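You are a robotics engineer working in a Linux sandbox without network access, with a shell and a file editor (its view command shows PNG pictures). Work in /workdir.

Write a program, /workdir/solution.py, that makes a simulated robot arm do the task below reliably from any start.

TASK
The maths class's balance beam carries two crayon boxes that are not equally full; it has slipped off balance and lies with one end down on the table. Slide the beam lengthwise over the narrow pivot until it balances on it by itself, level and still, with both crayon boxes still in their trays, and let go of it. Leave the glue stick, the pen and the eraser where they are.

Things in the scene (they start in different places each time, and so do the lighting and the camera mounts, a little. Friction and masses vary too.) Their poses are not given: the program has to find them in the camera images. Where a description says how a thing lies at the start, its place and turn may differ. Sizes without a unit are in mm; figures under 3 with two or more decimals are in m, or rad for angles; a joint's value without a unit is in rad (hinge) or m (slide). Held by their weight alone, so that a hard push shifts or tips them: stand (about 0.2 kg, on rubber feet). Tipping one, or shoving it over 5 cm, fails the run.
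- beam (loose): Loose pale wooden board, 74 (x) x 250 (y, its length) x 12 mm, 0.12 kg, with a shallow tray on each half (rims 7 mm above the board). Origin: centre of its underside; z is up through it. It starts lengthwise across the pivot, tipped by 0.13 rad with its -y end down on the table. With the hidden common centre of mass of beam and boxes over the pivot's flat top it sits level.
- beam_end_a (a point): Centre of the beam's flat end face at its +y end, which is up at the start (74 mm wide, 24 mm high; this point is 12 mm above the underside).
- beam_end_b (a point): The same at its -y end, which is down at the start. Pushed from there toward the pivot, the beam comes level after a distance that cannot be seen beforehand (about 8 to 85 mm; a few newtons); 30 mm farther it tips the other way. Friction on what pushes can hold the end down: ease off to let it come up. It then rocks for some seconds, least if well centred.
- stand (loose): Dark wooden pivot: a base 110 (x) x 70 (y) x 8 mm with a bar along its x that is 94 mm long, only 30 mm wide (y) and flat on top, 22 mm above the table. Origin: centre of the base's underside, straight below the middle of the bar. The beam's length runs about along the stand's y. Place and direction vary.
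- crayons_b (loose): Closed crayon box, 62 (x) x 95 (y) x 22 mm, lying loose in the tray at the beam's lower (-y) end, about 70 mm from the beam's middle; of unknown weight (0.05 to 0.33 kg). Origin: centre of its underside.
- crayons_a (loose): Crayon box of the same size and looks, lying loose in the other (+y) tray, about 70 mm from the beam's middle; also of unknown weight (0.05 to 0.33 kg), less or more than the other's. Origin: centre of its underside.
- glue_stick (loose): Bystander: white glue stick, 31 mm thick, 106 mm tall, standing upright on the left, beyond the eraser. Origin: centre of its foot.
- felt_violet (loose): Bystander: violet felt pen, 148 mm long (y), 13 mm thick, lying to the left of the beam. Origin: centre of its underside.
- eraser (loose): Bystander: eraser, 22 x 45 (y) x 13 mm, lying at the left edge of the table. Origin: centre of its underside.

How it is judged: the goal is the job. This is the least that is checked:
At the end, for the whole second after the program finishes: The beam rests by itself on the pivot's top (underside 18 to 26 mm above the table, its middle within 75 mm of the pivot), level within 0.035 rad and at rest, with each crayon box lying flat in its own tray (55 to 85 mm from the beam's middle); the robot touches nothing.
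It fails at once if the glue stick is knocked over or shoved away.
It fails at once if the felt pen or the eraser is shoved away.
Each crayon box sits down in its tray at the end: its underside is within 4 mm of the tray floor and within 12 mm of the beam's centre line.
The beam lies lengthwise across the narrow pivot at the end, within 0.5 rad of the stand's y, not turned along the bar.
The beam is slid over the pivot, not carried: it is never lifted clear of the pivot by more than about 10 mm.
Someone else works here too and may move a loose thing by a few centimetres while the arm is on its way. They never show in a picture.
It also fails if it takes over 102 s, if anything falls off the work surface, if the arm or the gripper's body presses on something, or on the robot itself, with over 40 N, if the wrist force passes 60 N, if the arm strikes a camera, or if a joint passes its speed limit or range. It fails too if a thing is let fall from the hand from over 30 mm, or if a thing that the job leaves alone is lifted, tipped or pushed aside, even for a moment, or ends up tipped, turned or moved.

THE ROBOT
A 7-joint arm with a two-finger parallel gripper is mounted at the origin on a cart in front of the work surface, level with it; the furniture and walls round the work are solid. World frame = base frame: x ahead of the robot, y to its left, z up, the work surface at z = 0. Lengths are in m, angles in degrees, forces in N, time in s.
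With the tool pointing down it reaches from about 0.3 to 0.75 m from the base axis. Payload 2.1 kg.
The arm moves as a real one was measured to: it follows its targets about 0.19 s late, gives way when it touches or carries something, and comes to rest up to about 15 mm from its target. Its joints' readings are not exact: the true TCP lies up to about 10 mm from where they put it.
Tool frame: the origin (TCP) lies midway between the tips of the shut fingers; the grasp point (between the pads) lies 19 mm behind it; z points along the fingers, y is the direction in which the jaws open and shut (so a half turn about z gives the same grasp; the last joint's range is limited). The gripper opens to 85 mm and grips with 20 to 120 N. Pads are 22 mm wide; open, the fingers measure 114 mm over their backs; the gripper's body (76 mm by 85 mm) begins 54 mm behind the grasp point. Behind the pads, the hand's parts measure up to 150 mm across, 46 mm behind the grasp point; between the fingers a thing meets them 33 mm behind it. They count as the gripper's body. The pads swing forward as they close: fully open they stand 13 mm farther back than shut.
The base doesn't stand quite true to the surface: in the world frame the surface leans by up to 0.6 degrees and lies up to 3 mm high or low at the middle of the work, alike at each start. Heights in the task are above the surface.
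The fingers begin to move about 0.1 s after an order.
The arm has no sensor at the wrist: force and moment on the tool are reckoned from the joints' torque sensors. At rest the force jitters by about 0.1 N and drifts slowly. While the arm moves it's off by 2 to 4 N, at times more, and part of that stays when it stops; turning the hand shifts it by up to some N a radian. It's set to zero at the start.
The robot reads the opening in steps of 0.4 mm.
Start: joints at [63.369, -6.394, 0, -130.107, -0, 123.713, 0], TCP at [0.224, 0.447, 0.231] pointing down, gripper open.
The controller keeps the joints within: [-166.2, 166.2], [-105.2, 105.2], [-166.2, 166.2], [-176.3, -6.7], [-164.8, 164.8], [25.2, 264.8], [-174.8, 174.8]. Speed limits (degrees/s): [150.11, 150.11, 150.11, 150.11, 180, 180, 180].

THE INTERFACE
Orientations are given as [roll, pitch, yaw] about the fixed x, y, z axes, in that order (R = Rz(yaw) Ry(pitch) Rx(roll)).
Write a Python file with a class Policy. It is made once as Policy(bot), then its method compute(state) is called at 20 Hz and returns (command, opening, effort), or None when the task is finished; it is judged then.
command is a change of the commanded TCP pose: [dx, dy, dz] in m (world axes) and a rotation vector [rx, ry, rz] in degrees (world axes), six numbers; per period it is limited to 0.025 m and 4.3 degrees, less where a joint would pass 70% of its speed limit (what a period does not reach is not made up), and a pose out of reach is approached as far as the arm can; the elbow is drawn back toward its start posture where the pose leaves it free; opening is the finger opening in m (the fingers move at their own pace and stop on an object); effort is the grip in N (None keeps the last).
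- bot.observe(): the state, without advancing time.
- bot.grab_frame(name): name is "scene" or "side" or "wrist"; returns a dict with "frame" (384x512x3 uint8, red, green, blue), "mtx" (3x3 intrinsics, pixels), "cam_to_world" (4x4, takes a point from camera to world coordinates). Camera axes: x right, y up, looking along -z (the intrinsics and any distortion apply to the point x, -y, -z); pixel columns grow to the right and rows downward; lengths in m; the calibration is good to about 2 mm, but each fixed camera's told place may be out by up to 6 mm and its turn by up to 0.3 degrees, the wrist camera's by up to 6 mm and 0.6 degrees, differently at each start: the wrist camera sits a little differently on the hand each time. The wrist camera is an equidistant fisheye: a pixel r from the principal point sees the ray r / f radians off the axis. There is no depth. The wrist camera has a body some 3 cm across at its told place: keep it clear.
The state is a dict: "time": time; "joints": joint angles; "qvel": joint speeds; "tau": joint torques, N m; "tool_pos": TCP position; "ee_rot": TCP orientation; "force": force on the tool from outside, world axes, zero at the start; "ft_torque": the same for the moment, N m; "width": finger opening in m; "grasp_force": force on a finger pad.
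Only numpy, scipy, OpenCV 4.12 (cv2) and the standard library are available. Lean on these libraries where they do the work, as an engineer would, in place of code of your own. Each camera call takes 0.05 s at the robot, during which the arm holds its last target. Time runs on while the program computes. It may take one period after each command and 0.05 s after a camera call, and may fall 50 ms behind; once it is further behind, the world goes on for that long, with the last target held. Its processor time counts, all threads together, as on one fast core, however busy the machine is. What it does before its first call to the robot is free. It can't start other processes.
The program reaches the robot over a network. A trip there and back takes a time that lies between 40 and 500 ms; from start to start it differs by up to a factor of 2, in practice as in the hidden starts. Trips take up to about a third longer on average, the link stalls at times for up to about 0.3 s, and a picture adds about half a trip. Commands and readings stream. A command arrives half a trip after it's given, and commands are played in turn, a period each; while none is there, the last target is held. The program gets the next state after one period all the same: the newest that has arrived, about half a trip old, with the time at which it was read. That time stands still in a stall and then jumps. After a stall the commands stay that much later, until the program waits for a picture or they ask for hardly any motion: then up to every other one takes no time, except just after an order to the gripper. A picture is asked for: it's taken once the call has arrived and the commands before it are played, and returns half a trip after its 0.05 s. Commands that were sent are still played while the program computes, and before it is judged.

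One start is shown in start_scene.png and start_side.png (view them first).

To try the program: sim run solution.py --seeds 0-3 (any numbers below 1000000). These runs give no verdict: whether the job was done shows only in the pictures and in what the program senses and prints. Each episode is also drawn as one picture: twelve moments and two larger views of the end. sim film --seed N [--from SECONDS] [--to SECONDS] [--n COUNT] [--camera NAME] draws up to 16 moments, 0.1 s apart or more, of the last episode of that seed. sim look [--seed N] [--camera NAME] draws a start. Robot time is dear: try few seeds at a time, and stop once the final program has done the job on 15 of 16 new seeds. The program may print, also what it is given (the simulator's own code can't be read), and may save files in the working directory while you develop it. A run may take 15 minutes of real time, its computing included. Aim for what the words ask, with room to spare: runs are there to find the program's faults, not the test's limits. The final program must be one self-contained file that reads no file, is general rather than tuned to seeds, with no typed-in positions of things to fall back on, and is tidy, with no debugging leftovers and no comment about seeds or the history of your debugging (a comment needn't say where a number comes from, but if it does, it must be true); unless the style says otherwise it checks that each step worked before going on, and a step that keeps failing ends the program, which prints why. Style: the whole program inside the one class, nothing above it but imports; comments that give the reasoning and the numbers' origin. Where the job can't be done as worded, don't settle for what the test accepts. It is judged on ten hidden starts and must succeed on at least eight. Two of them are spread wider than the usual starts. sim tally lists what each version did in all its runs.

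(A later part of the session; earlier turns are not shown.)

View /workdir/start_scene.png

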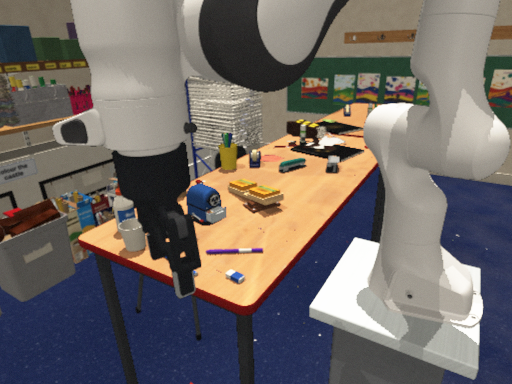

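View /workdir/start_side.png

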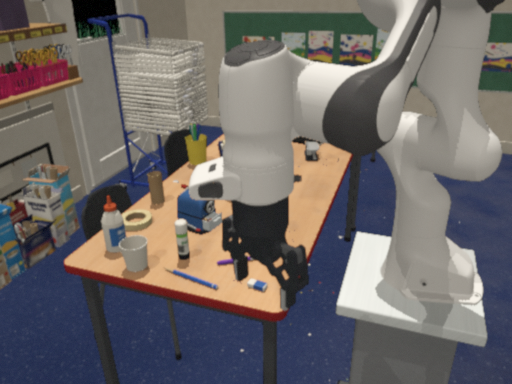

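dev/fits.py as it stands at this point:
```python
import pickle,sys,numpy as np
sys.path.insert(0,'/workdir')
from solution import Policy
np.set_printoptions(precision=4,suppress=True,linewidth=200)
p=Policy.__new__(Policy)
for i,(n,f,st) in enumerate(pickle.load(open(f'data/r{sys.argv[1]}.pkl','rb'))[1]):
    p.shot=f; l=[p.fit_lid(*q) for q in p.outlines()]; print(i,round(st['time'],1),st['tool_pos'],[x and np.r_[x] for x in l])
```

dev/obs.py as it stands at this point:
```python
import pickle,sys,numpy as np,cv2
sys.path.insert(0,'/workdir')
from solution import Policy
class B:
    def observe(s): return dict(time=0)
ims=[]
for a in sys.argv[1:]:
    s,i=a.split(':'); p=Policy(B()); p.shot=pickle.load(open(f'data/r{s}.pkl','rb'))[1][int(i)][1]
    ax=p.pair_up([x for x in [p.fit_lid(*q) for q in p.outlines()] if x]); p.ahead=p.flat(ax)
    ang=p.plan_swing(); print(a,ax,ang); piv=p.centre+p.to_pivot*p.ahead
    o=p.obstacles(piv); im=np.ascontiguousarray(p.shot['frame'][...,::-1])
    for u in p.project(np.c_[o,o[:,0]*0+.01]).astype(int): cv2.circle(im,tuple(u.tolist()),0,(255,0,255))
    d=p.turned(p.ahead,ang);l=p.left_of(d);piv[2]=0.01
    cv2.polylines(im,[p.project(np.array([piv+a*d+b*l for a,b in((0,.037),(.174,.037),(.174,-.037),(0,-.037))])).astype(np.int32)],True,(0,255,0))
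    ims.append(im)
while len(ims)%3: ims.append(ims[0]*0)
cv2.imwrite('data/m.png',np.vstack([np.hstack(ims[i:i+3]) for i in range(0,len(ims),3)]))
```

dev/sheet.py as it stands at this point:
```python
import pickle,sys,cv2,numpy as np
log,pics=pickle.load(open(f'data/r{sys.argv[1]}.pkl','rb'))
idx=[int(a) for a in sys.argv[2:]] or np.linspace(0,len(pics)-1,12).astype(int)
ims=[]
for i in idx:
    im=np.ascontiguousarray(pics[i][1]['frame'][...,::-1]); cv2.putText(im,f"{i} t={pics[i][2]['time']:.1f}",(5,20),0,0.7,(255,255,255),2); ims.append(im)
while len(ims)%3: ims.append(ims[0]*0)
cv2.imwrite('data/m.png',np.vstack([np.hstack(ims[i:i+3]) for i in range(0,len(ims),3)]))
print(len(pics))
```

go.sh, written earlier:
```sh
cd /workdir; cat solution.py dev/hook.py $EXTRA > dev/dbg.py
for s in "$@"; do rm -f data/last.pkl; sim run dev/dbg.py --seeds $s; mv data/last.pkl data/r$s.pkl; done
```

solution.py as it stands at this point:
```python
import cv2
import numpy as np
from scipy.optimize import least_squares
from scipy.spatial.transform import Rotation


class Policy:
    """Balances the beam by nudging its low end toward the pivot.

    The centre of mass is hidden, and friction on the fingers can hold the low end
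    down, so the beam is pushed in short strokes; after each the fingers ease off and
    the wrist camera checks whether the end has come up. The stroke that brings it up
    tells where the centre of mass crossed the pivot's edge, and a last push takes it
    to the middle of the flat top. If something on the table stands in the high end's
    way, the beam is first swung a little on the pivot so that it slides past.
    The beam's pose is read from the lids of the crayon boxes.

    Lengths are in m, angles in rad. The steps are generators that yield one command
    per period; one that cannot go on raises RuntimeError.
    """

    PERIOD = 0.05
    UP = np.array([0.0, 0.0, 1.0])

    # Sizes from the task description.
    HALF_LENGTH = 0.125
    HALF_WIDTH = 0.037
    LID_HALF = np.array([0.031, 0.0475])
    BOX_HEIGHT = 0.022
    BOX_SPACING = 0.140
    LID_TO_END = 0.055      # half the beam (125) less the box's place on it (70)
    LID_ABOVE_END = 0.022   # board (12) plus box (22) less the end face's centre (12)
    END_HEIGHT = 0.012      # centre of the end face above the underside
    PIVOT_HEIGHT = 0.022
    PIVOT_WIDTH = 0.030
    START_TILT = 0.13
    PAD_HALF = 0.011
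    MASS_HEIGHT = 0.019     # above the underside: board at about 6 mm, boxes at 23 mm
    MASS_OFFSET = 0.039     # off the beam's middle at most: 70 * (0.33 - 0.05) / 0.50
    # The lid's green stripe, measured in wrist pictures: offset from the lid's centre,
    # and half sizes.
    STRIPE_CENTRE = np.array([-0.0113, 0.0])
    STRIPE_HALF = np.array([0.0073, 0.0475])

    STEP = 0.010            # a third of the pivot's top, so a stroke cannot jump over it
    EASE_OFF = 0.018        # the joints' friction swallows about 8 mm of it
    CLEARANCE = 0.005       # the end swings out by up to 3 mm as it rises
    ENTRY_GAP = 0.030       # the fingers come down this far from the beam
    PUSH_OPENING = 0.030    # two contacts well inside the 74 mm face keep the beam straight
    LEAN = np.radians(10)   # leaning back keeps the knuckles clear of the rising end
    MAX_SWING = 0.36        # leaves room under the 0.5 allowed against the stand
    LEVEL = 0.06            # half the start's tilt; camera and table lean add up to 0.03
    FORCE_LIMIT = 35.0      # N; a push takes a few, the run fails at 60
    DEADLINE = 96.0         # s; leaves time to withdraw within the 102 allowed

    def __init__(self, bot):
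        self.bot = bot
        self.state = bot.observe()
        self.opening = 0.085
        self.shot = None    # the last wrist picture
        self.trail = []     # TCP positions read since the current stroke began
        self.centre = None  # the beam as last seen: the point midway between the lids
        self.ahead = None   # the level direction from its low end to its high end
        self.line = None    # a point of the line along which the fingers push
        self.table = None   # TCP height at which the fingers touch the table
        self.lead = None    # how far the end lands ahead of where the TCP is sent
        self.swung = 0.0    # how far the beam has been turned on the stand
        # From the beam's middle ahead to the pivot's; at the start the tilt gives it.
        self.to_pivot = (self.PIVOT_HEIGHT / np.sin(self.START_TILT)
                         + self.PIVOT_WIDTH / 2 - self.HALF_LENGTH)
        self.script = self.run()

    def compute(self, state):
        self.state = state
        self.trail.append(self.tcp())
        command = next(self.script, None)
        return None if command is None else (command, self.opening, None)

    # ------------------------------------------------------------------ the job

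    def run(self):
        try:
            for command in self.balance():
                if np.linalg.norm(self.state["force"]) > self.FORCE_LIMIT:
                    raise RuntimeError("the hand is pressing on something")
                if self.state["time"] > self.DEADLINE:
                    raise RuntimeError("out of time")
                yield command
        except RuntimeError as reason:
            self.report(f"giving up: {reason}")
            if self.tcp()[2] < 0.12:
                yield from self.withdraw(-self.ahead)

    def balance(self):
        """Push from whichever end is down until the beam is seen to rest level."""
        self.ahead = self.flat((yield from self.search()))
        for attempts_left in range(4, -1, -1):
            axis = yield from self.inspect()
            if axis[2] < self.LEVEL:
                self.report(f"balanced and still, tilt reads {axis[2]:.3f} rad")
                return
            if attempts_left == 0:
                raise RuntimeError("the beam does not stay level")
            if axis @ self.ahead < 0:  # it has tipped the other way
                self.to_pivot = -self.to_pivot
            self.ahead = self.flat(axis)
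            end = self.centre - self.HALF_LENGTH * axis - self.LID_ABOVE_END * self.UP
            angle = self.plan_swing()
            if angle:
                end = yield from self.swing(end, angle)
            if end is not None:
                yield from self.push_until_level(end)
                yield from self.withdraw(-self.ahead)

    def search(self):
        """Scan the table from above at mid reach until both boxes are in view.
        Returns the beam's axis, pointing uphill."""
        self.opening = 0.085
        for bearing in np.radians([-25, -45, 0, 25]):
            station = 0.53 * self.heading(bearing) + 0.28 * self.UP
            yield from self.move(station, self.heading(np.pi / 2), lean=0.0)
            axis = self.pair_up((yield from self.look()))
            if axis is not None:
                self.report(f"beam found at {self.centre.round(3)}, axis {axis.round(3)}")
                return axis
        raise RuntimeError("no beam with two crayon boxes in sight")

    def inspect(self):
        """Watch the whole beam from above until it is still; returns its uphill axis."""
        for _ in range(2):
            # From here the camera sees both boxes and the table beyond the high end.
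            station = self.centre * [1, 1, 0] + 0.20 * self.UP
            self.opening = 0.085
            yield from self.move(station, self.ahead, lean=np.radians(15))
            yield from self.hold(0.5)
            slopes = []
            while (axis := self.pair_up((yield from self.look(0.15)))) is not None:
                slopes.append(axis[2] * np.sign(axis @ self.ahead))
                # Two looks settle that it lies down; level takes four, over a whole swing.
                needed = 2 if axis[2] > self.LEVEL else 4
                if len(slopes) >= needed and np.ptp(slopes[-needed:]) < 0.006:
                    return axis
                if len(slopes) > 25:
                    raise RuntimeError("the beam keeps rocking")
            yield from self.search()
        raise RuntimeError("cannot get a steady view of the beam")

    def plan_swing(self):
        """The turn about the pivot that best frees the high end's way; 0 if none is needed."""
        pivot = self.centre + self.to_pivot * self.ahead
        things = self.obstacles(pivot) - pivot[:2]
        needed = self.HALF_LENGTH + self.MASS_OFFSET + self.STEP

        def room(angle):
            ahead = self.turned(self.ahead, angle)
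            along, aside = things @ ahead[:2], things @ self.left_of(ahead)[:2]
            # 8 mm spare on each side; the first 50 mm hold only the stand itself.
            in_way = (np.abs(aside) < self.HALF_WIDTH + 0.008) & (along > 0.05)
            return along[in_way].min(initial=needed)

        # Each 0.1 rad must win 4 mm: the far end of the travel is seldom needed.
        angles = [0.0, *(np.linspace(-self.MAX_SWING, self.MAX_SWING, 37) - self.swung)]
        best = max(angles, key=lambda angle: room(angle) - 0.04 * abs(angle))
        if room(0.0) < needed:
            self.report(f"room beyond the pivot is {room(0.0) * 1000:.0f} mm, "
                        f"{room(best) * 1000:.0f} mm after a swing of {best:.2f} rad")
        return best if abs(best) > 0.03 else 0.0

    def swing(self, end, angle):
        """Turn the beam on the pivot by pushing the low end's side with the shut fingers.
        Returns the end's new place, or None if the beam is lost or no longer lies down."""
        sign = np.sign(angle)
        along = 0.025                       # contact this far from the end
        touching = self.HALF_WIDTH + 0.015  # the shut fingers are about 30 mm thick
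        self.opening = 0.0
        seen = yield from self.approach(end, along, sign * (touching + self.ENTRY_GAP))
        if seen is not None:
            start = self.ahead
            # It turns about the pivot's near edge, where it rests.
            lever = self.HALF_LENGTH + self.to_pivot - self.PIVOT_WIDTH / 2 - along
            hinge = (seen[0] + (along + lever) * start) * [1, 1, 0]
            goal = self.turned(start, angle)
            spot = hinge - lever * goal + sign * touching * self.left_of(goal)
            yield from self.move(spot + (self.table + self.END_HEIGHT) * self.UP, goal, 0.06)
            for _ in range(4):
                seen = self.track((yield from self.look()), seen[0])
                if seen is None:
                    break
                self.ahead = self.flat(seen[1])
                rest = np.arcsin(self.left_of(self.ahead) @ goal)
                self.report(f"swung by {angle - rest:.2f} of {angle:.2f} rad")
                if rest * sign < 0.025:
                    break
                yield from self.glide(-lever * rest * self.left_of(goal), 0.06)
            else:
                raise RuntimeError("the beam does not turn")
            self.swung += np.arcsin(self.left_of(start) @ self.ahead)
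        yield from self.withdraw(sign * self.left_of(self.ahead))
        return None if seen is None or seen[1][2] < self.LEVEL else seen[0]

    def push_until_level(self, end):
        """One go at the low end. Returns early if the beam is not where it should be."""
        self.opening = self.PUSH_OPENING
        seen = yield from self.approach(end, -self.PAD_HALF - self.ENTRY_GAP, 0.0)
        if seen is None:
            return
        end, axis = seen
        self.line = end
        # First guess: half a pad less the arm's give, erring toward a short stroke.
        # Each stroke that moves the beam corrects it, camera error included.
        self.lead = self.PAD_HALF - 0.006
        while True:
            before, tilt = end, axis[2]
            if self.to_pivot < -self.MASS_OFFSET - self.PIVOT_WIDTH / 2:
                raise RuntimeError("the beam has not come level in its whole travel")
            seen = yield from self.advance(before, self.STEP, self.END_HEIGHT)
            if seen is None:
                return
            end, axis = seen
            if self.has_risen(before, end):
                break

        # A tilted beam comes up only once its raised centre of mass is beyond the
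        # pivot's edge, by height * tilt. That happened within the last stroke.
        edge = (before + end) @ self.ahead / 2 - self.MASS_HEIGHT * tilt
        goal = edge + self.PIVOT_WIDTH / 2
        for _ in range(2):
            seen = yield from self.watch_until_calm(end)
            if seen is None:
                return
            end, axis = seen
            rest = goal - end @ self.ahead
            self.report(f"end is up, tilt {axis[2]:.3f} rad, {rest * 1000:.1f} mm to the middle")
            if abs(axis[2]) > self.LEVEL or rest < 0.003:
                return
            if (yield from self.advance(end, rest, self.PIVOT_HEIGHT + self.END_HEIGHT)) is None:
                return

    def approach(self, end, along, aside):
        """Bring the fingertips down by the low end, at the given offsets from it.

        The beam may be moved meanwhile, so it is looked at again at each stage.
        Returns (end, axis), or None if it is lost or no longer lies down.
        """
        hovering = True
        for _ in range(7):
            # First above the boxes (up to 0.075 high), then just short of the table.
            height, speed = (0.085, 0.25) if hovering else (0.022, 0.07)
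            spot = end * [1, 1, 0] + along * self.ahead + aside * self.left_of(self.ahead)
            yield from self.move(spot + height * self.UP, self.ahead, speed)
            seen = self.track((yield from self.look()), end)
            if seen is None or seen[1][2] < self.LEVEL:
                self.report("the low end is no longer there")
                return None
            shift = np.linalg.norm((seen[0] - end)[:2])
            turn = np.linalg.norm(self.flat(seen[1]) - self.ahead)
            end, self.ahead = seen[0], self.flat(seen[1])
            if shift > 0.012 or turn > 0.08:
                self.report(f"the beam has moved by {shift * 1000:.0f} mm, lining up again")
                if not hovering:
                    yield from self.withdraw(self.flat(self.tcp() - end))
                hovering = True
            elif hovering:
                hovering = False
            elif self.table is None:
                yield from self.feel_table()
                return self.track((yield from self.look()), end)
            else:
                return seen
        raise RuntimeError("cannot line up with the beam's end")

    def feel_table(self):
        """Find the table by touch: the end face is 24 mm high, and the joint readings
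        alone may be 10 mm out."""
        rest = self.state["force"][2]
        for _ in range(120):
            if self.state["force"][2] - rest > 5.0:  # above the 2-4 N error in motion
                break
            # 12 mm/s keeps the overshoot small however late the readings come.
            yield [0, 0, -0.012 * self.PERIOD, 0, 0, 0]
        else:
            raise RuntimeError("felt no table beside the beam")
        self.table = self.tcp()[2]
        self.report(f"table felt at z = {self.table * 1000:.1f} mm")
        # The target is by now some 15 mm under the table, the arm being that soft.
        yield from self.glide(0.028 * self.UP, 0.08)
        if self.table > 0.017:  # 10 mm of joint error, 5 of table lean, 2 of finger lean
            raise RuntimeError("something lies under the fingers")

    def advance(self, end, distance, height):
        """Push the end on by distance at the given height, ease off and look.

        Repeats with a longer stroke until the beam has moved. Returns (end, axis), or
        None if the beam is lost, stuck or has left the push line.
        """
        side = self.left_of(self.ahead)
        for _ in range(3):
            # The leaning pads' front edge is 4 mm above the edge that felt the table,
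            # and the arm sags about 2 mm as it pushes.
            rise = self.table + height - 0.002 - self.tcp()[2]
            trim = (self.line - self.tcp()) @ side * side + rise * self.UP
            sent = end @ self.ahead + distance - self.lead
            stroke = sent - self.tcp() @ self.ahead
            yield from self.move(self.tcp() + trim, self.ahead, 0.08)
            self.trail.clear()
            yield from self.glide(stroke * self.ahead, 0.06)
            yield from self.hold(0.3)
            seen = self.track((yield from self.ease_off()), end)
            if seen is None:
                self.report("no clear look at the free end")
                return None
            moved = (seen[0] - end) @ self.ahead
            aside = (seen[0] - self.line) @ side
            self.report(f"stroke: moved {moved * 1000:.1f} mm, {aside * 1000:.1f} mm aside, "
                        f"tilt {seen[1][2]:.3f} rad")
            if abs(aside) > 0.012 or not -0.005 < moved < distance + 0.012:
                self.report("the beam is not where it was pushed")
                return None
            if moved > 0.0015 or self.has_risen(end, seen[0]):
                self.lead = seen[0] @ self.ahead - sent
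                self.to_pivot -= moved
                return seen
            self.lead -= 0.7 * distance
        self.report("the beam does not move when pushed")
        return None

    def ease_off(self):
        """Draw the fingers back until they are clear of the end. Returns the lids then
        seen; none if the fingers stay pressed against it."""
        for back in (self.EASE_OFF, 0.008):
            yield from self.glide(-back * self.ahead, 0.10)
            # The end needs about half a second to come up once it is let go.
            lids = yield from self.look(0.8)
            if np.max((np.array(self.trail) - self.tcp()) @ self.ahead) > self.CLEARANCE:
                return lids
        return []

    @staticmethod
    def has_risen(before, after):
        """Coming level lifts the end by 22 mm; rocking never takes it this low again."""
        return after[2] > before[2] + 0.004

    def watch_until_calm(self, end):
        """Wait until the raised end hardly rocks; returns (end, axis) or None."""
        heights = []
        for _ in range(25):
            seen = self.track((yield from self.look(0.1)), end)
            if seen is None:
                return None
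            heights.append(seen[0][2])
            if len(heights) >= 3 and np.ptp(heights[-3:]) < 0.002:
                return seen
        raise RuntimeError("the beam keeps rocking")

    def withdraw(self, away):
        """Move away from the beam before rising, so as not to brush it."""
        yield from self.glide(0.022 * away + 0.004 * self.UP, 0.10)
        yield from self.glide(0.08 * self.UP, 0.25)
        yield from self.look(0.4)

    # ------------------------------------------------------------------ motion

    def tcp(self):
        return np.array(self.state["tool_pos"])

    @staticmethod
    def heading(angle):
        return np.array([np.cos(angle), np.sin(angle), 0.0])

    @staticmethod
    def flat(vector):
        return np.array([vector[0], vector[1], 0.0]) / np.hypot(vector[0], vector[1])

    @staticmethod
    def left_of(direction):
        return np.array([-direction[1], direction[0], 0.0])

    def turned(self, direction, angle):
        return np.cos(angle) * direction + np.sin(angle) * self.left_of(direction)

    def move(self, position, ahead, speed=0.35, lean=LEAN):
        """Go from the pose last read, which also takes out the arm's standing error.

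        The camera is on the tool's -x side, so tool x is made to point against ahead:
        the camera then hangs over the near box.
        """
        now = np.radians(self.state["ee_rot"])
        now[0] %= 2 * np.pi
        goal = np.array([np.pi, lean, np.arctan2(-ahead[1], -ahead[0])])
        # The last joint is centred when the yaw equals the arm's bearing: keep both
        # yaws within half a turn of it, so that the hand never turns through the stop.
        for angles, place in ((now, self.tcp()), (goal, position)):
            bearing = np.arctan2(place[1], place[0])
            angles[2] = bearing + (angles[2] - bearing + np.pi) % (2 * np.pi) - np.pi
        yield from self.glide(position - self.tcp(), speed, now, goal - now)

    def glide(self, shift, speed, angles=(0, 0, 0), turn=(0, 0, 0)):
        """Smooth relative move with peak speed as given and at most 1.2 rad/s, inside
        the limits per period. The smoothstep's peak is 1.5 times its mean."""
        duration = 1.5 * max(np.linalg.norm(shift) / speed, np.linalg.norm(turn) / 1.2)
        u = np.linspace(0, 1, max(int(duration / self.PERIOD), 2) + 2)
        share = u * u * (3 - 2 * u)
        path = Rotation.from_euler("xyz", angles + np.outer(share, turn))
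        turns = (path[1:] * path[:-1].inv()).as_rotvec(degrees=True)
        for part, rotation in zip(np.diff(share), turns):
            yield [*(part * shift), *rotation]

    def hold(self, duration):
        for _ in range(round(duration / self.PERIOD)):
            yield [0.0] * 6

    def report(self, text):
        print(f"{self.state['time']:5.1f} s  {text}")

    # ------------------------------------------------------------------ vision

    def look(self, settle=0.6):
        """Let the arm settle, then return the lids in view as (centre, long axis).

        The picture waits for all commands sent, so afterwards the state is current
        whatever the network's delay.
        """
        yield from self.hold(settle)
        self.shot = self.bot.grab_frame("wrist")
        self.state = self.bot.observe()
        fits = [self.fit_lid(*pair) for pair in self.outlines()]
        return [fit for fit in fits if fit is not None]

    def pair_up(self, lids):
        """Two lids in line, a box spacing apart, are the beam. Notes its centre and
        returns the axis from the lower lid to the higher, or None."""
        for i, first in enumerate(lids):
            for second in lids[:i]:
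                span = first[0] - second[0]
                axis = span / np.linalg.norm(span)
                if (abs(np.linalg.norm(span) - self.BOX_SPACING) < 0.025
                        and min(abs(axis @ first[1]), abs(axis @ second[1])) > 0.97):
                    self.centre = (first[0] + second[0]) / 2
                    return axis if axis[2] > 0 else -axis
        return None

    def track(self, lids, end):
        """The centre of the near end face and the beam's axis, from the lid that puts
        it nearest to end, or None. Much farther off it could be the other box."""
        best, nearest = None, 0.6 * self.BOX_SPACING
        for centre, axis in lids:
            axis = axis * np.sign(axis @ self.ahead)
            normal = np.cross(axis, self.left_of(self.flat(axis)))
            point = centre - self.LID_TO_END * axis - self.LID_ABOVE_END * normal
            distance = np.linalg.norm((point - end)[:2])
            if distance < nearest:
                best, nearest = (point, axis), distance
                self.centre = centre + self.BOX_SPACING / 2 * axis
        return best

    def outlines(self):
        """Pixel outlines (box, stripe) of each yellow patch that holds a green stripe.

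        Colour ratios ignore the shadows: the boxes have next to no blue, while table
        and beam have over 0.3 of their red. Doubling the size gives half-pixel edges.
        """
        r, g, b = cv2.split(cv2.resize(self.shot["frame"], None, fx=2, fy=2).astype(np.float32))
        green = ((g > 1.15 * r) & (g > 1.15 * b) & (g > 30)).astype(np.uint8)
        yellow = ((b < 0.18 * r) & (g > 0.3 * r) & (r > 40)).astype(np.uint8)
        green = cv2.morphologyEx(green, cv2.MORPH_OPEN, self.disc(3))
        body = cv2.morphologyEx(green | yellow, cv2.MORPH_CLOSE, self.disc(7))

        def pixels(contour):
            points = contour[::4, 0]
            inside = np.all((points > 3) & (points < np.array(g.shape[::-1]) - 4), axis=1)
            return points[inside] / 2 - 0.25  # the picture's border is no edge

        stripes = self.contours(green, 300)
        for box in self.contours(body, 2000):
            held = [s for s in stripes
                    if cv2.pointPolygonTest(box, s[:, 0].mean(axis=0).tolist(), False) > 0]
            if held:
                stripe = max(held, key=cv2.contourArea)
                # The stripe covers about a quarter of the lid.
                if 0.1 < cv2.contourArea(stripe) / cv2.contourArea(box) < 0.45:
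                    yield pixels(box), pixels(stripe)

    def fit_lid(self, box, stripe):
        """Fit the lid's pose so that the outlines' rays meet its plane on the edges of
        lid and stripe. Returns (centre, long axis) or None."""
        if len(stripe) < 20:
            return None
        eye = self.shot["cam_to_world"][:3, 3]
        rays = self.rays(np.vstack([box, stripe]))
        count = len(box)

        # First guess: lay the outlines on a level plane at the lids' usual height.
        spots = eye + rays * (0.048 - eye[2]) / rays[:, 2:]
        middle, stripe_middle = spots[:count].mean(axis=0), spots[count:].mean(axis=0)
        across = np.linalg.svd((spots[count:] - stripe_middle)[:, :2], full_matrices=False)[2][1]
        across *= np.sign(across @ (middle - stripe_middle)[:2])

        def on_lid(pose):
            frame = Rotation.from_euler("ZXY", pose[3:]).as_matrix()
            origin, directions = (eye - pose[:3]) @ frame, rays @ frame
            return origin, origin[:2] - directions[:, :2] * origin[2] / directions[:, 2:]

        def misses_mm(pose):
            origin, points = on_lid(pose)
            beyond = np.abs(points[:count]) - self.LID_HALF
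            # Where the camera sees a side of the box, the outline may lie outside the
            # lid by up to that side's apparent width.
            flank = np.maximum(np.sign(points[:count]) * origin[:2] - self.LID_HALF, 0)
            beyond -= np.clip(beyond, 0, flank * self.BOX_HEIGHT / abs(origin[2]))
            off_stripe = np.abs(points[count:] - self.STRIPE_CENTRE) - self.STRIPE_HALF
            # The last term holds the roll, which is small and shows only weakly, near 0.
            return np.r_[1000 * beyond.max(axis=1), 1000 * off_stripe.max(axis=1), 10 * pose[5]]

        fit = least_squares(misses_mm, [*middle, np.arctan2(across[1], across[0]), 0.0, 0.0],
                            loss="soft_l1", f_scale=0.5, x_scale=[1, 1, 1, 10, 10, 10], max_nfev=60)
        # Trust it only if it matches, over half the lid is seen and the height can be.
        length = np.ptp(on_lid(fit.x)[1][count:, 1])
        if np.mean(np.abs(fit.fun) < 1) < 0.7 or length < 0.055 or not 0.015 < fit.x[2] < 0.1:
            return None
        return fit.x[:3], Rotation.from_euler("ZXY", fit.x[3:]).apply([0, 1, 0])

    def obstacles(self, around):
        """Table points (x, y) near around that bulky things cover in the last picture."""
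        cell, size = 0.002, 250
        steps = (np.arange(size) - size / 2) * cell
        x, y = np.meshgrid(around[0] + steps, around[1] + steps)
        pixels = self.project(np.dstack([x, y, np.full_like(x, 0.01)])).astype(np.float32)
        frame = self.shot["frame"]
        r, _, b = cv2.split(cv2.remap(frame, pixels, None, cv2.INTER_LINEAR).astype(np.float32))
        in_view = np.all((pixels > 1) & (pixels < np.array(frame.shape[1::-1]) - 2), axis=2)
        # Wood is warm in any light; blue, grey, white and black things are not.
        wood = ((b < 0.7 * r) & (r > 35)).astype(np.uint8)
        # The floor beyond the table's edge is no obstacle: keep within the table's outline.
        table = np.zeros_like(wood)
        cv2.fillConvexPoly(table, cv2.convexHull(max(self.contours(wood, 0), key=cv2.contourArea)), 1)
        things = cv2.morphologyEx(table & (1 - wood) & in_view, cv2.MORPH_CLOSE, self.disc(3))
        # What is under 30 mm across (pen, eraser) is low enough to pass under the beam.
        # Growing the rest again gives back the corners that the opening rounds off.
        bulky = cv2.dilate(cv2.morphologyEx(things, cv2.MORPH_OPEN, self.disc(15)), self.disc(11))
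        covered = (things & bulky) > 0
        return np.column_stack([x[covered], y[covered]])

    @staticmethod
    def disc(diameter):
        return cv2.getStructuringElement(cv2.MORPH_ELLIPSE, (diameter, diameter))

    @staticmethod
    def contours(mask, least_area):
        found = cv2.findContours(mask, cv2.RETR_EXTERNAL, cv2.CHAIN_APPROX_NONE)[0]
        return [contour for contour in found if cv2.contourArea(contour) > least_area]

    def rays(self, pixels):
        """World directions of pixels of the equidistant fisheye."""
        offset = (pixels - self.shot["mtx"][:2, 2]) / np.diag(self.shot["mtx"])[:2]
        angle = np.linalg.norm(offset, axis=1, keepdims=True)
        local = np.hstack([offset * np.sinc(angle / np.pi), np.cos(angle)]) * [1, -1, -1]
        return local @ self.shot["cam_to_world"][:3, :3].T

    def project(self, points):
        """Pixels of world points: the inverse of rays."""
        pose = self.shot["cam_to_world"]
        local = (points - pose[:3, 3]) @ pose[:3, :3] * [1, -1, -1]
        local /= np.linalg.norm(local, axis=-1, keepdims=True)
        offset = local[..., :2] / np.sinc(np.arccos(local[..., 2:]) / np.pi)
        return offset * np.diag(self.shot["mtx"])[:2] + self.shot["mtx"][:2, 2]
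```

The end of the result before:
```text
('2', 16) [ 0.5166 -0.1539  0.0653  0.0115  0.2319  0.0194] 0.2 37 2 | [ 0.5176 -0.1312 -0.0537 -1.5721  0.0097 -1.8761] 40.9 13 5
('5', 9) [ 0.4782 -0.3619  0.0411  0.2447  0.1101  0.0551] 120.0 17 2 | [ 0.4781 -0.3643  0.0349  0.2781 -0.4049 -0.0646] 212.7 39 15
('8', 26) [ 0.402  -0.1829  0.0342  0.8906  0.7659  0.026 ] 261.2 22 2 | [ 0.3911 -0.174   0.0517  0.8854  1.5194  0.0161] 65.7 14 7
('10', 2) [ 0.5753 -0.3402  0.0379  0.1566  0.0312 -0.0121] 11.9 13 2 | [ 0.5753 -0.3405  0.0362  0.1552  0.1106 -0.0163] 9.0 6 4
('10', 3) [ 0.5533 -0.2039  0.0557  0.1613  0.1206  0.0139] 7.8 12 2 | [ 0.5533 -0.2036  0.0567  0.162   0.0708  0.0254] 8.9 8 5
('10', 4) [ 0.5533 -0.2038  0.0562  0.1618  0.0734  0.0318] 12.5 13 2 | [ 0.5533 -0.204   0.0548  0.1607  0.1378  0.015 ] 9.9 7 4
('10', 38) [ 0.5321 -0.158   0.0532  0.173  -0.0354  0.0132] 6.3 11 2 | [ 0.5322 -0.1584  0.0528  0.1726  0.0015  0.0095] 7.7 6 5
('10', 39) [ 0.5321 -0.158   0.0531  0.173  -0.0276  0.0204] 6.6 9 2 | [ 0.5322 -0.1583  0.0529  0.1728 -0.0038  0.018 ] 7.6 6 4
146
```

```bash
cd /workdir; python3 - <<'E'
import pickle,sys,numpy as np
import matplotlib
E
cat > dev/res.py <<'E'
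import pickle,sys,numpy as np,time
sys.path.insert(0,'/workdir')
import solution
from scipy.optimize import least_squares as ls
np.set_printoptions(precision=3,suppress=True,linewidth=200)
def spy(f,x0,**k):
    r=ls(f,x0,**k)
    if 0.015<r.x[2]<0.1:
      row=[]
      for t in np.arange(-0.02,0.2,0.02):
        q=ls(lambda y:f(np.r_[y[:4],t,y[4:]]),np.r_[r.x[:4],r.x[5:]],loss='soft_l1',f_scale=.5,x_scale=[1,1,1,10,10]); row.append(q.cost)
      print(tag,r.x,round(r.cost,1),np.round(row,1))
    return r
solution.least_squares=spy
p=solution.Policy.__new__(solution.Policy)
for s,i in ((10,1),(10,2),(10,4),(10,8),(10,11),(10,38),(5,1)):
    tag=(s,i);p.shot=pickle.load(open(f'data/r{s}.pkl','rb'))[1][i][1]; l=[p.fit_lid(*q) for q in p.outlines()]
E
python3 dev/res.py
```

```text
(10, 1) [ 0.576 -0.339  0.039  0.162  0.128  0.011] 6.2 [34.3 30.8 24.9 18.9 13.9 10.   7.5  6.3  6.4  7.5  9.5]
(10, 2) [ 0.575 -0.34   0.038  0.157  0.031 -0.012] 11.9 [15.1 13.2 12.1 12.  10.6  9.6  9.1  9.1  9.4 10.  10.8]
(10, 4) [ 0.576 -0.343  0.038  0.161  0.131 -0.008] 7.9 [22.4 20.4 18.4 16.3 14.2 12.1  9.9  8.2  8.1  9.9 13.3]
(10, 4) [ 0.553 -0.204  0.056  0.162  0.073  0.032] 12.5 [23.4 20.1 17.2 14.7 12.9 12.6 11.  10.1  9.9 10.2 10.8]
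(10, 8) [ 0.576 -0.337  0.04   0.162  0.112  0.045] 4.8 [36.3 29.1 22.4 16.4 11.2  7.3  5.1  4.9  6.8 10.4 15.1]
(10, 11) [ 0.572 -0.327  0.041  0.163  0.124  0.014] 8.3 [60.2 49.8 39.9 30.9 22.6 15.7 10.6  8.3  9.4 13.5 19.9]
(10, 38) [ 0.557 -0.297  0.055  0.174 -0.023  0.001] 7.4 [ 7.4  8.4 10.9 14.3 18.5 23.4 28.8 35.1 41.9 49.5 57.9]
(10, 38) [ 0.532 -0.158  0.053  0.173 -0.035  0.013] 6.3 [ 6.8  7.7  8.   9.  10.4 12.  13.7 15.4 17.2 18.9 20.5]
(5, 1) [ 0.478 -0.363  0.04   0.247  0.124  0.03 ] 5.3 [32.8 28.6 23.3 17.2 12.3  8.6  6.2  5.3  5.7  7.1  9.4]
Traceback (most recent call last):
  File "<stdin>", line 2, in <module>
ModuleNotFoundError: No module named 'matplotlib'
```

```bash
cd /workdir; python3 - <<'E'
s=open('solution.py').read()
def rep(a,b):
    global s
    assert s.count(a)==1,a
    s=s.replace(a,b)
rep('''        fit = least_squares(misses_mm, [*middle, np.arctan2(across[1], across[0]), 0.0, 0.0],
                            loss="soft_l1", f_scale=0.5, x_scale=[1, 1, 1, 10, 10, 10], max_nfev=60)
''','''        # The tilt can have a false minimum, so start from each way the beam can rest.
        fits = [least_squares(misses_mm, [*middle, np.arctan2(across[1], across[0]), tilt, 0.0],
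                              loss="soft_l1", f_scale=0.5, x_scale=[1, 1, 1, 10, 10, 10],
                              ftol=1e-4, max_nfev=30)
                for tilt in (-self.START_TILT, 0.0, self.START_TILT)]
        fit = min(fits, key=lambda candidate: candidate.cost)
''')
rep("cv2.MORPH_CLOSE, self.disc(3))\n        # What","cv2.MORPH_CLOSE, self.disc(5))\n        # What")
rep("self.disc(15)), self.disc(11))","self.disc(15)), self.disc(25))")
rep("gives back the corners that the opening rounds off","by 25 mm gives back its corners and thin parts")
open('solution.py','w').write(s)
E
python3 dev/fits.py 10 | head -7; bash dev/go.sh 2 10; python3 dev/obs.py 2:2 10:2 2:0 10:0 5:0 8:0
```

View /workdir/data/m.png

```text
0 4.2 [ 0.4804 -0.2264  0.2784] [array([ 0.5807, -0.3492,  0.0332, -0.1539,  0.9829,  0.1013]), array([ 0.5568, -0.2074,  0.0532, -0.1579,  0.9818,  0.1054])]
1 7.3 [ 0.5979 -0.4366  0.0879] [array([ 0.5758, -0.3386,  0.0389, -0.1596,  0.9789,  0.128 ])]
2 9.2 [ 0.6    -0.4494  0.19  ] [None, array([ 0.5753, -0.3405,  0.0362, -0.1536,  0.9819,  0.1104]), None]
3 10.9 [ 0.5773 -0.325   0.1811] [array([ 0.5759, -0.3424,  0.0389, -0.1593,  0.9802,  0.1174]), array([ 0.5533, -0.2039,  0.0557, -0.1594,  0.9799,  0.1203])]
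4 11.4 [ 0.5764 -0.3244  0.1814] [array([ 0.576 , -0.3428,  0.0383, -0.1588,  0.9786,  0.131 ]), array([ 0.5533, -0.204 ,  0.0548, -0.1585,  0.9778,  0.1373])]
5 11.8 [ 0.5764 -0.3244  0.1814] [array([ 0.5759, -0.3428,  0.0385, -0.1584,  0.9786,  0.1314]), array([ 0.5533, -0.204 ,  0.055 , -0.1594,  0.9777,  0.1364])]
6 12.3 [ 0.5764 -0.3244  0.1814] [array([ 0.5759, -0.3428,  0.0382, -0.1592,  0.9792,  0.1261]), array([ 0.5533, -0.2041,  0.0551, -0.1592,  0.978 ,  0.1351])]
seed 2: ran (48.71 s, 1.1 s of it while the program computed)
  peaks (forces smoothed over 0.04 s; joint_speed as a share of its limit): {'wrist_N': 4.24, 'joint_speed': 0.41}
  printed:
      4.2 s  beam found at [ 0.524 -0.259  0.048], axis [-0.01   0.988  0.155]
      6.2 s  room beyond the pivot is 88 mm, 174 mm after a swing of 0.36 rad
     12.8 s  table felt at z = 6.3 mm
     17.3 s  swung by 0.26 of 0.36 rad
     18.7 s  swung by 0.36 of 0.36 rad
     27.2 s  stroke: moved 0.3 mm, 0.2 mm aside, tilt 0.106 rad
     29.8 s  stroke: moved 7.5 mm, 1.6 mm aside, tilt 0.112 rad
     32.3 s  stroke: moved 9.2 mm, 2.6 mm aside, tilt 0.121 rad
     34.8 s  stroke: moved 9.5 mm, 2.8 mm aside, tilt 0.128 rad
     37.5 s  stroke: moved 9.6 mm, 3.2 mm aside, tilt 0.137 rad
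     40.1 s  stroke: moved 9.4 mm, 2.9 mm aside, tilt 0.086 rad
     47.2 s  balanced and still, tilt reads 0.007 rad
seed 2 drawn, picture: /workdir/pics/film_9_2.png
1 run
seed 10: ran (25.51 s, 0.74 s of it while the program computed)
  peaks (forces smoothed over 0.04 s; joint_speed as a share of its limit): {'wrist_N': 37.55, 'joint_speed': 0.56}
  printed:
      4.2 s  beam found at [ 0.569 -0.278  0.043], axis [-0.164  0.977  0.138]
      6.7 s  room beyond the pivot is 96 mm, 129 mm after a swing of 0.36 rad
     14.1 s  table felt at z = 6.7 mm
     18.7 s  swung by 0.30 of 0.36 rad
     19.9 s  swung by 0.36 of 0.36 rad
     22.5 s  giving up: the hand is pressing on something
seed 10 drawn, picture: /workdir/pics/film_10_10.png
1 run
  0.0 s  room beyond the pivot is 88 mm, 174 mm after a swing of 0.36 rad
2:2 [-0.00313603  0.99197379  0.12640475] 0.36
  0.0 s  room beyond the pivot is 96 mm, 129 mm after a swing of 0.36 rad
10:2 [-0.1600429   0.98031588  0.11561591] 0.36
  0.0 s  room beyond the pivot is 94 mm, 174 mm after a swing of 0.30 rad
2:0 [-0.010318    0.9878913   0.15480412] 0.30000000000000004
  0.0 s  room beyond the pivot is 104 mm, 134 mm after a swing of 0.36 rad
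10:0 [-0.16435886  0.97664217  0.13840607] 0.36
5:0 [-0.23847591  0.96230401  0.13076788] 0.0
8:0 [-0.7755131   0.61620197  0.13738476] 0.0
```

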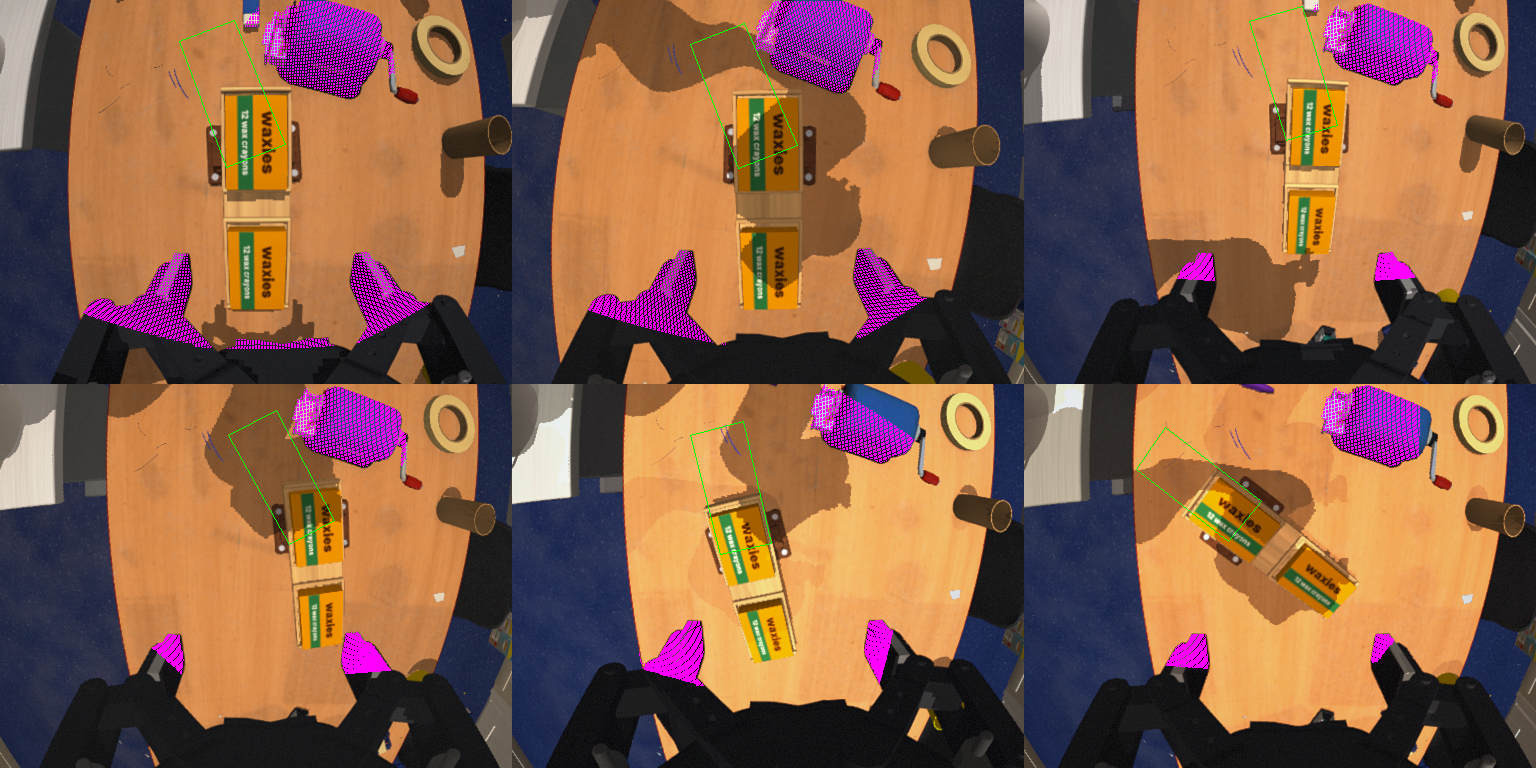

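```bash
cd /workdir; python3 dev/fits.py 2 | tail -9; python3 dev/fits.py 10 | tail -6;  python3 dev/sheet.py 10 5 -3 -2 ; cp data/m.png data/m2.png;  python3 dev/sheet.py 2 -7 -6 -1; python3 -c "
import cv2,numpy as np,pickle
cv2.imwrite('data/m.png',np.vstack([cv2.imread('data/m2.png'),cv2.imread('data/m.png')]))
np.set_printoptions(precision=3,suppress=True,linewidth=200)
for st,c in pickle.load(open('data/r10.pkl','rb'))[0]:
  if 21.5<st['time']<24: print(round(st['time'],2),c,st['tool_pos'],st['force'].round(1),st['ft_torque'].round(1),st['joints'].round(0))
"; sim film --seed 10 --from 21.5 --to 23.5 --n 4 --camera side
```

View /workdir/data/m.png

```text
19 41.2 [ 0.5718 -0.3244  0.0162] [None]
20 42.7 [ 0.5867 -0.3483  0.0997] [array([ 0.5463, -0.2641,  0.0557, -0.3586,  0.9335,  0.0048])]
21 44.6 [ 0.5195 -0.1987  0.1968] [array([ 0.5461, -0.2681,  0.0554, -0.3545,  0.9347, -0.026 ]), array([ 0.4943, -0.1363,  0.0557, -0.3567,  0.9338, -0.0274])]
22 45.1 [ 0.5194 -0.199   0.1968] [array([ 0.5461, -0.2681,  0.0559, -0.3558,  0.9345, -0.0124]), array([ 0.4943, -0.1366,  0.056 , -0.3558,  0.9345, -0.0113])]
23 45.5 [ 0.5193 -0.1993  0.1968] [array([ 0.546 , -0.2678,  0.056 , -0.3539,  0.935 , -0.0205]), array([ 0.4943, -0.1367,  0.0555, -0.3555,  0.9345,  0.0163])]
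24 45.9 [ 0.5193 -0.1993  0.1967] [array([ 0.546 , -0.2677,  0.0564, -0.3555,  0.9345, -0.0172]), array([ 0.4942, -0.1366,  0.0548, -0.3559,  0.9345,  0.0097])]
25 46.4 [ 0.5193 -0.1993  0.1967] [array([ 0.5459, -0.2676,  0.0567, -0.3554,  0.9346, -0.0156]), array([ 0.4942, -0.1365,  0.0552, -0.3553,  0.9347,  0.0006])]
26 46.8 [ 0.5193 -0.1993  0.1967] [array([ 0.546 , -0.2678,  0.0562, -0.3563,  0.9342, -0.0196]), array([ 0.4942, -0.1365,  0.0552, -0.3553,  0.9348,  0.0028])]
27 47.2 [ 0.5193 -0.1993  0.1966] [array([ 0.546 , -0.2678,  0.0561, -0.3563,  0.9342, -0.0204]), array([ 0.4942, -0.1365,  0.0552, -0.3553,  0.9348, -0.001 ])]
4 11.2 [ 0.4998 -0.3806  0.025 ] [array([ 0.5778, -0.3381,  0.0401, -0.1597,  0.981 ,  0.1103]), None]
5 15.6 [ 0.5014 -0.382   0.0128] [array([ 0.5779, -0.3378,  0.0403, -0.1599,  0.981 ,  0.1101])]
6 18.7 [ 0.584  -0.3724  0.0238] [array([ 0.6121, -0.3306,  0.0395, -0.4376,  0.8909,  0.1213]), None]
7 19.9 [ 0.5919 -0.3687  0.0232] [array([ 0.6185, -0.3279,  0.0402, -0.4904,  0.8632,  0.1201]), None]
8 21.6 [ 0.5768 -0.3833  0.1074] [array([ 0.6181, -0.331 ,  0.0403, -0.4852,  0.8675,  0.1096]), None]
9 24.1 [ 0.6397 -0.4081  0.1724] [array([ 0.6203, -0.3317,  0.0377, -0.4869,  0.8692,  0.0868]), None]
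10
28
21.66 [ 0.574 -0.381  0.105] [ 0.576 -0.383  0.107] [2.1 0.5 1.5] [-0.2  0.3 -0.1] [-37.  41.   3. -79.   2. 112.  26.]
21.72 [ 0.579 -0.383  0.104] [ 0.576 -0.383  0.107] [2.3 0.4 1.5] [-0.2  0.3 -0.1] [-37.  41.   3. -79.   2. 112.  26.]
21.77 [ 0.586 -0.385  0.102] [ 0.576 -0.383  0.107] [2.3 0.4 1.4] [-0.2  0.3 -0.1] [-37.  41.   3. -79.   2. 112.  26.]
21.81 [ 0.595 -0.387  0.099] [ 0.576 -0.383  0.107] [2.2 0.3 1.4] [-0.2  0.3 -0.1] [-37.  41.   3. -79.   2. 112.  26.]
21.87 [ 0.606 -0.39   0.097] [ 0.576 -0.383  0.107] [2.3 0.4 1.3] [-0.2  0.3 -0.1] [-37.  41.   3. -79.   2. 112.  26.]
21.91 [ 0.617 -0.393  0.094] [ 0.576 -0.383  0.107] [2.5 0.3 1.3] [-0.2  0.3 -0.1] [-37.  41.   3. -79.   2. 112.  26.]
21.96 [ 0.627 -0.396  0.091] [ 0.576 -0.383  0.107] [2.1 0.2 1.4] [-0.1  0.3 -0. ] [-37.  41.   3. -79.   2. 112.  26.]
22.02 [ 0.638 -0.399  0.089] [ 0.577 -0.383  0.107] [0.9 0.2 0.2] [-0.1  0.1 -0. ] [-37.  41.   3. -79.   2. 112.  26.]
22.07 [ 0.647 -0.402  0.086] [ 0.579 -0.384  0.107] [0.3 1.1 0.9] [-0.2  0.3 -0.1] [-37.  42.   3. -78.   2. 111.  26.]
22.12 [ 0.654 -0.404  0.085] [ 0.582 -0.385  0.107] [1.  1.1 0.5] [-0.2  0.2 -0.2] [-37.  43.   3. -76.   2. 110.  26.]
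22.17 [ 0.659 -0.405  0.083] [ 0.587 -0.386  0.107] [ 0.8  0.8 -0.4] [-0.2 -0.  -0.1] [-36.  44.   3. -74.   2. 109.  26.]
22.22 [ 0.66  -0.406  0.083] [ 0.593 -0.387  0.106] [1.9 0.3 2. ] [-0.3 -0.  -0.2] [-36.  46.   3. -70.   2. 107.  26.]
22.27 [ 0.66  -0.406  0.083] [ 0.597 -0.386  0.103] [2.2 0.4 3.8] [-0.3  0.1 -0.2] [-36.  48.   3. -67.   2. 105.  26.]
22.32 [ 0.66  -0.406  0.083] [ 0.599 -0.384  0.095] [3.  0.9 2.9] [-0.4  0.  -0.2] [-36.  51.   3. -64.   2. 103.  26.]
22.36 [ 0.66  -0.406  0.083] [ 0.599 -0.381  0.087] [3.3 0.1 2.9] [-0.3  0.1 -0.1] [-35.  53.   3. -61.   2. 101.  26.]
22.41 [ 0.66  -0.406  0.083] [ 0.597 -0.377  0.073] [ 2.1 -0.6  2.4] [-0.2 -0.   0.1] [-35.  56.   3. -58.   2.  99.  26.]
22.47 [ 0.66  -0.406  0.083] [ 0.593 -0.371  0.055] [2.2 0.9 0.6] [-0.3  0.2 -0.1] [-35.  59.   3. -54.   2.  96.  26.]
22.51 [ 0.66  -0.406  0.083] [ 0.593 -0.369  0.043] [ -3.8  -8.5 116.3] [7.1 8.1 1. ] [-35.  61.   3. -52.   2.  95.  26.]
22.55 [ 0.661 -0.407  0.083] [ 0.597 -0.371  0.045] [ 1.3  1.  -1.6] [-0.3 -0.  -0.1] [-35.  63.   3. -48.   2.  93.  26.]
22.62 [ 0.662 -0.41   0.084] [ 0.611 -0.381  0.051] [ 0.7  2.  -3.5] [-0.5 -0.2 -0.2] [-35.  65.   3. -44.   2.  93.  26.]
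22.67 [ 0.665 -0.414  0.084] [ 0.622 -0.389  0.06 ] [ 2.1  1.1 -2.6] [-0.6 -0.6 -0.3] [-35.  66.   3. -40.   2.  93.  26.]
22.71 [ 0.667 -0.418  0.085] [ 0.629 -0.394  0.069] [ 2.7  0.2 -0.1] [-0.5 -0.3 -0.2] [-35.  67.   3. -38.   2.  93.  26.]
22.75 [ 0.669 -0.421  0.086] [ 0.634 -0.398  0.078] [2.3 0.1 0.8] [-0.4 -0.2 -0.2] [-35.  67.   3. -36.   2.  92.  26.]
22.81 [ 0.671 -0.424  0.087] [ 0.638 -0.402  0.088] [1.9 1.1 1. ] [-0.4 -0.2 -0.2] [-35.  68.   3. -34.   2.  92.  26.]
22.87 [ 0.671 -0.425  0.087] [ 0.64  -0.403  0.094] [1.4 1.1 1.8] [-0.3 -0.  -0.2] [-35.  68.   3. -33.   2.  91.  26.]
22.92 [ 0.671 -0.425  0.089] [ 0.641 -0.405  0.097] [1.9 1.4 0.9] [-0.4 -0.  -0.3] [-35.  68.   3. -32.   2.  91.  26.]
22.95 [ 0.671 -0.425  0.095] [ 0.642 -0.405  0.098] [0.9 1.8 0.4] [-0.4 -0.2 -0.3] [-35.  68.   3. -32.   2.  91.  26.]
23.02 [ 0.671 -0.425  0.104] [ 0.643 -0.406  0.098] [ 2.4  2.1 -0.2] [-0.4 -0.1 -0.4] [-35.  69.   3. -31.   2.  91.  26.]
23.07 [ 0.671 -0.425  0.115] [ 0.643 -0.407  0.096] [2.3 1.6 0.3] [-0.4  0.1 -0.3] [-35.  69.   3. -31.   2.  91.  26.]
23.11 [ 0.671 -0.425  0.127] [ 0.643 -0.408  0.095] [2.2 1.6 0.5] [-0.4  0.1 -0.3] [-35.  69.   3. -31.   2.  91.  26.]
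23.16 [ 0.671 -0.425  0.139] [ 0.642 -0.408  0.094] [ 2.6  0.8 -0. ] [-0.3  0.2 -0.2] [-35.  69.   3. -30.   2.  91.  26.]
23.22 [ 0.671 -0.425  0.15 ] [ 0.642 -0.409  0.093] [ 2.3  1.6 -0.7] [-0.4  0.1 -0.3] [-35.  70.   3. -30.   2.  91.  26.]
23.27 [ 0.671 -0.425  0.159] [ 0.642 -0.41   0.094] [ 1.5  1.1 -1.6] [-0.4 -0.1 -0.2] [-35.  70.   3. -30.   2.  91.  26.]
23.31 [ 0.671 -0.425  0.165] [ 0.642 -0.411  0.096] [ 2.   0.9 -1.3] [-0.4 -0.  -0.2] [-35.  70.   3. -30.   2.  91.  26.]
23.37 [ 0.671 -0.425  0.167] [ 0.642 -0.411  0.102] [ 2.5  1.1 -2.2] [-0.4 -0.  -0.3] [-35.  70.   3. -29.   2.  90.  26.]
23.42 [ 0.671 -0.425  0.167] [ 0.642 -0.411  0.109] [ 2.6  0.1 -1.5] [-0.2  0.1 -0.1] [-35.  69.   3. -28.   2.  89.  26.]
23.47 [ 0.671 -0.425  0.167] [ 0.642 -0.411  0.118] [ 2.2  0.3 -1.9] [-0.3 -0.1 -0.1] [-35.  69.   3. -28.   2.  88.  26.]
23.52 [ 0.671 -0.425  0.167] [ 0.642 -0.41   0.128] [ 2.6  0.8 -0.8] [-0.3  0.  -0.1] [-35.  68.   3. -27.   2.  88.  26.]
23.57 [ 0.671 -0.425  0.167] [ 0.642 -0.41   0.14 ] [ 2.5  1.5 -0.2] [-0.4  0.  -0.3] [-35.  68.   3. -27.   2.  87.  26.]
23.62 [ 0.671 -0.425  0.167] [ 0.641 -0.41   0.151] [2.7 1.1 0.4] [-0.3  0.  -0.2] [-35.  67.   3. -27.   2.  86.  26.]
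23.66 [ 0.671 -0.425  0.167] [ 0.641 -0.409  0.159] [ 2.8  0.7 -0.2] [-0.3 -0.1 -0.2] [-35.  66.   3. -27.   2.  85.  26.]
23.69 [ 0.671 -0.425  0.167] [ 0.641 -0.409  0.164] [2.8 1.5 0.9] [-0.3  0.1 -0.2] [-35.  66.   3. -27.   2.  85.  26.]
23.77 [ 0.671 -0.425  0.167] [ 0.64  -0.409  0.172] [2.1 1.7 0.9] [-0.3  0.  -0.3] [-35.  65.   3. -27.   2.  85.  26.]
picture: /workdir/pics/part_0_10.png
```

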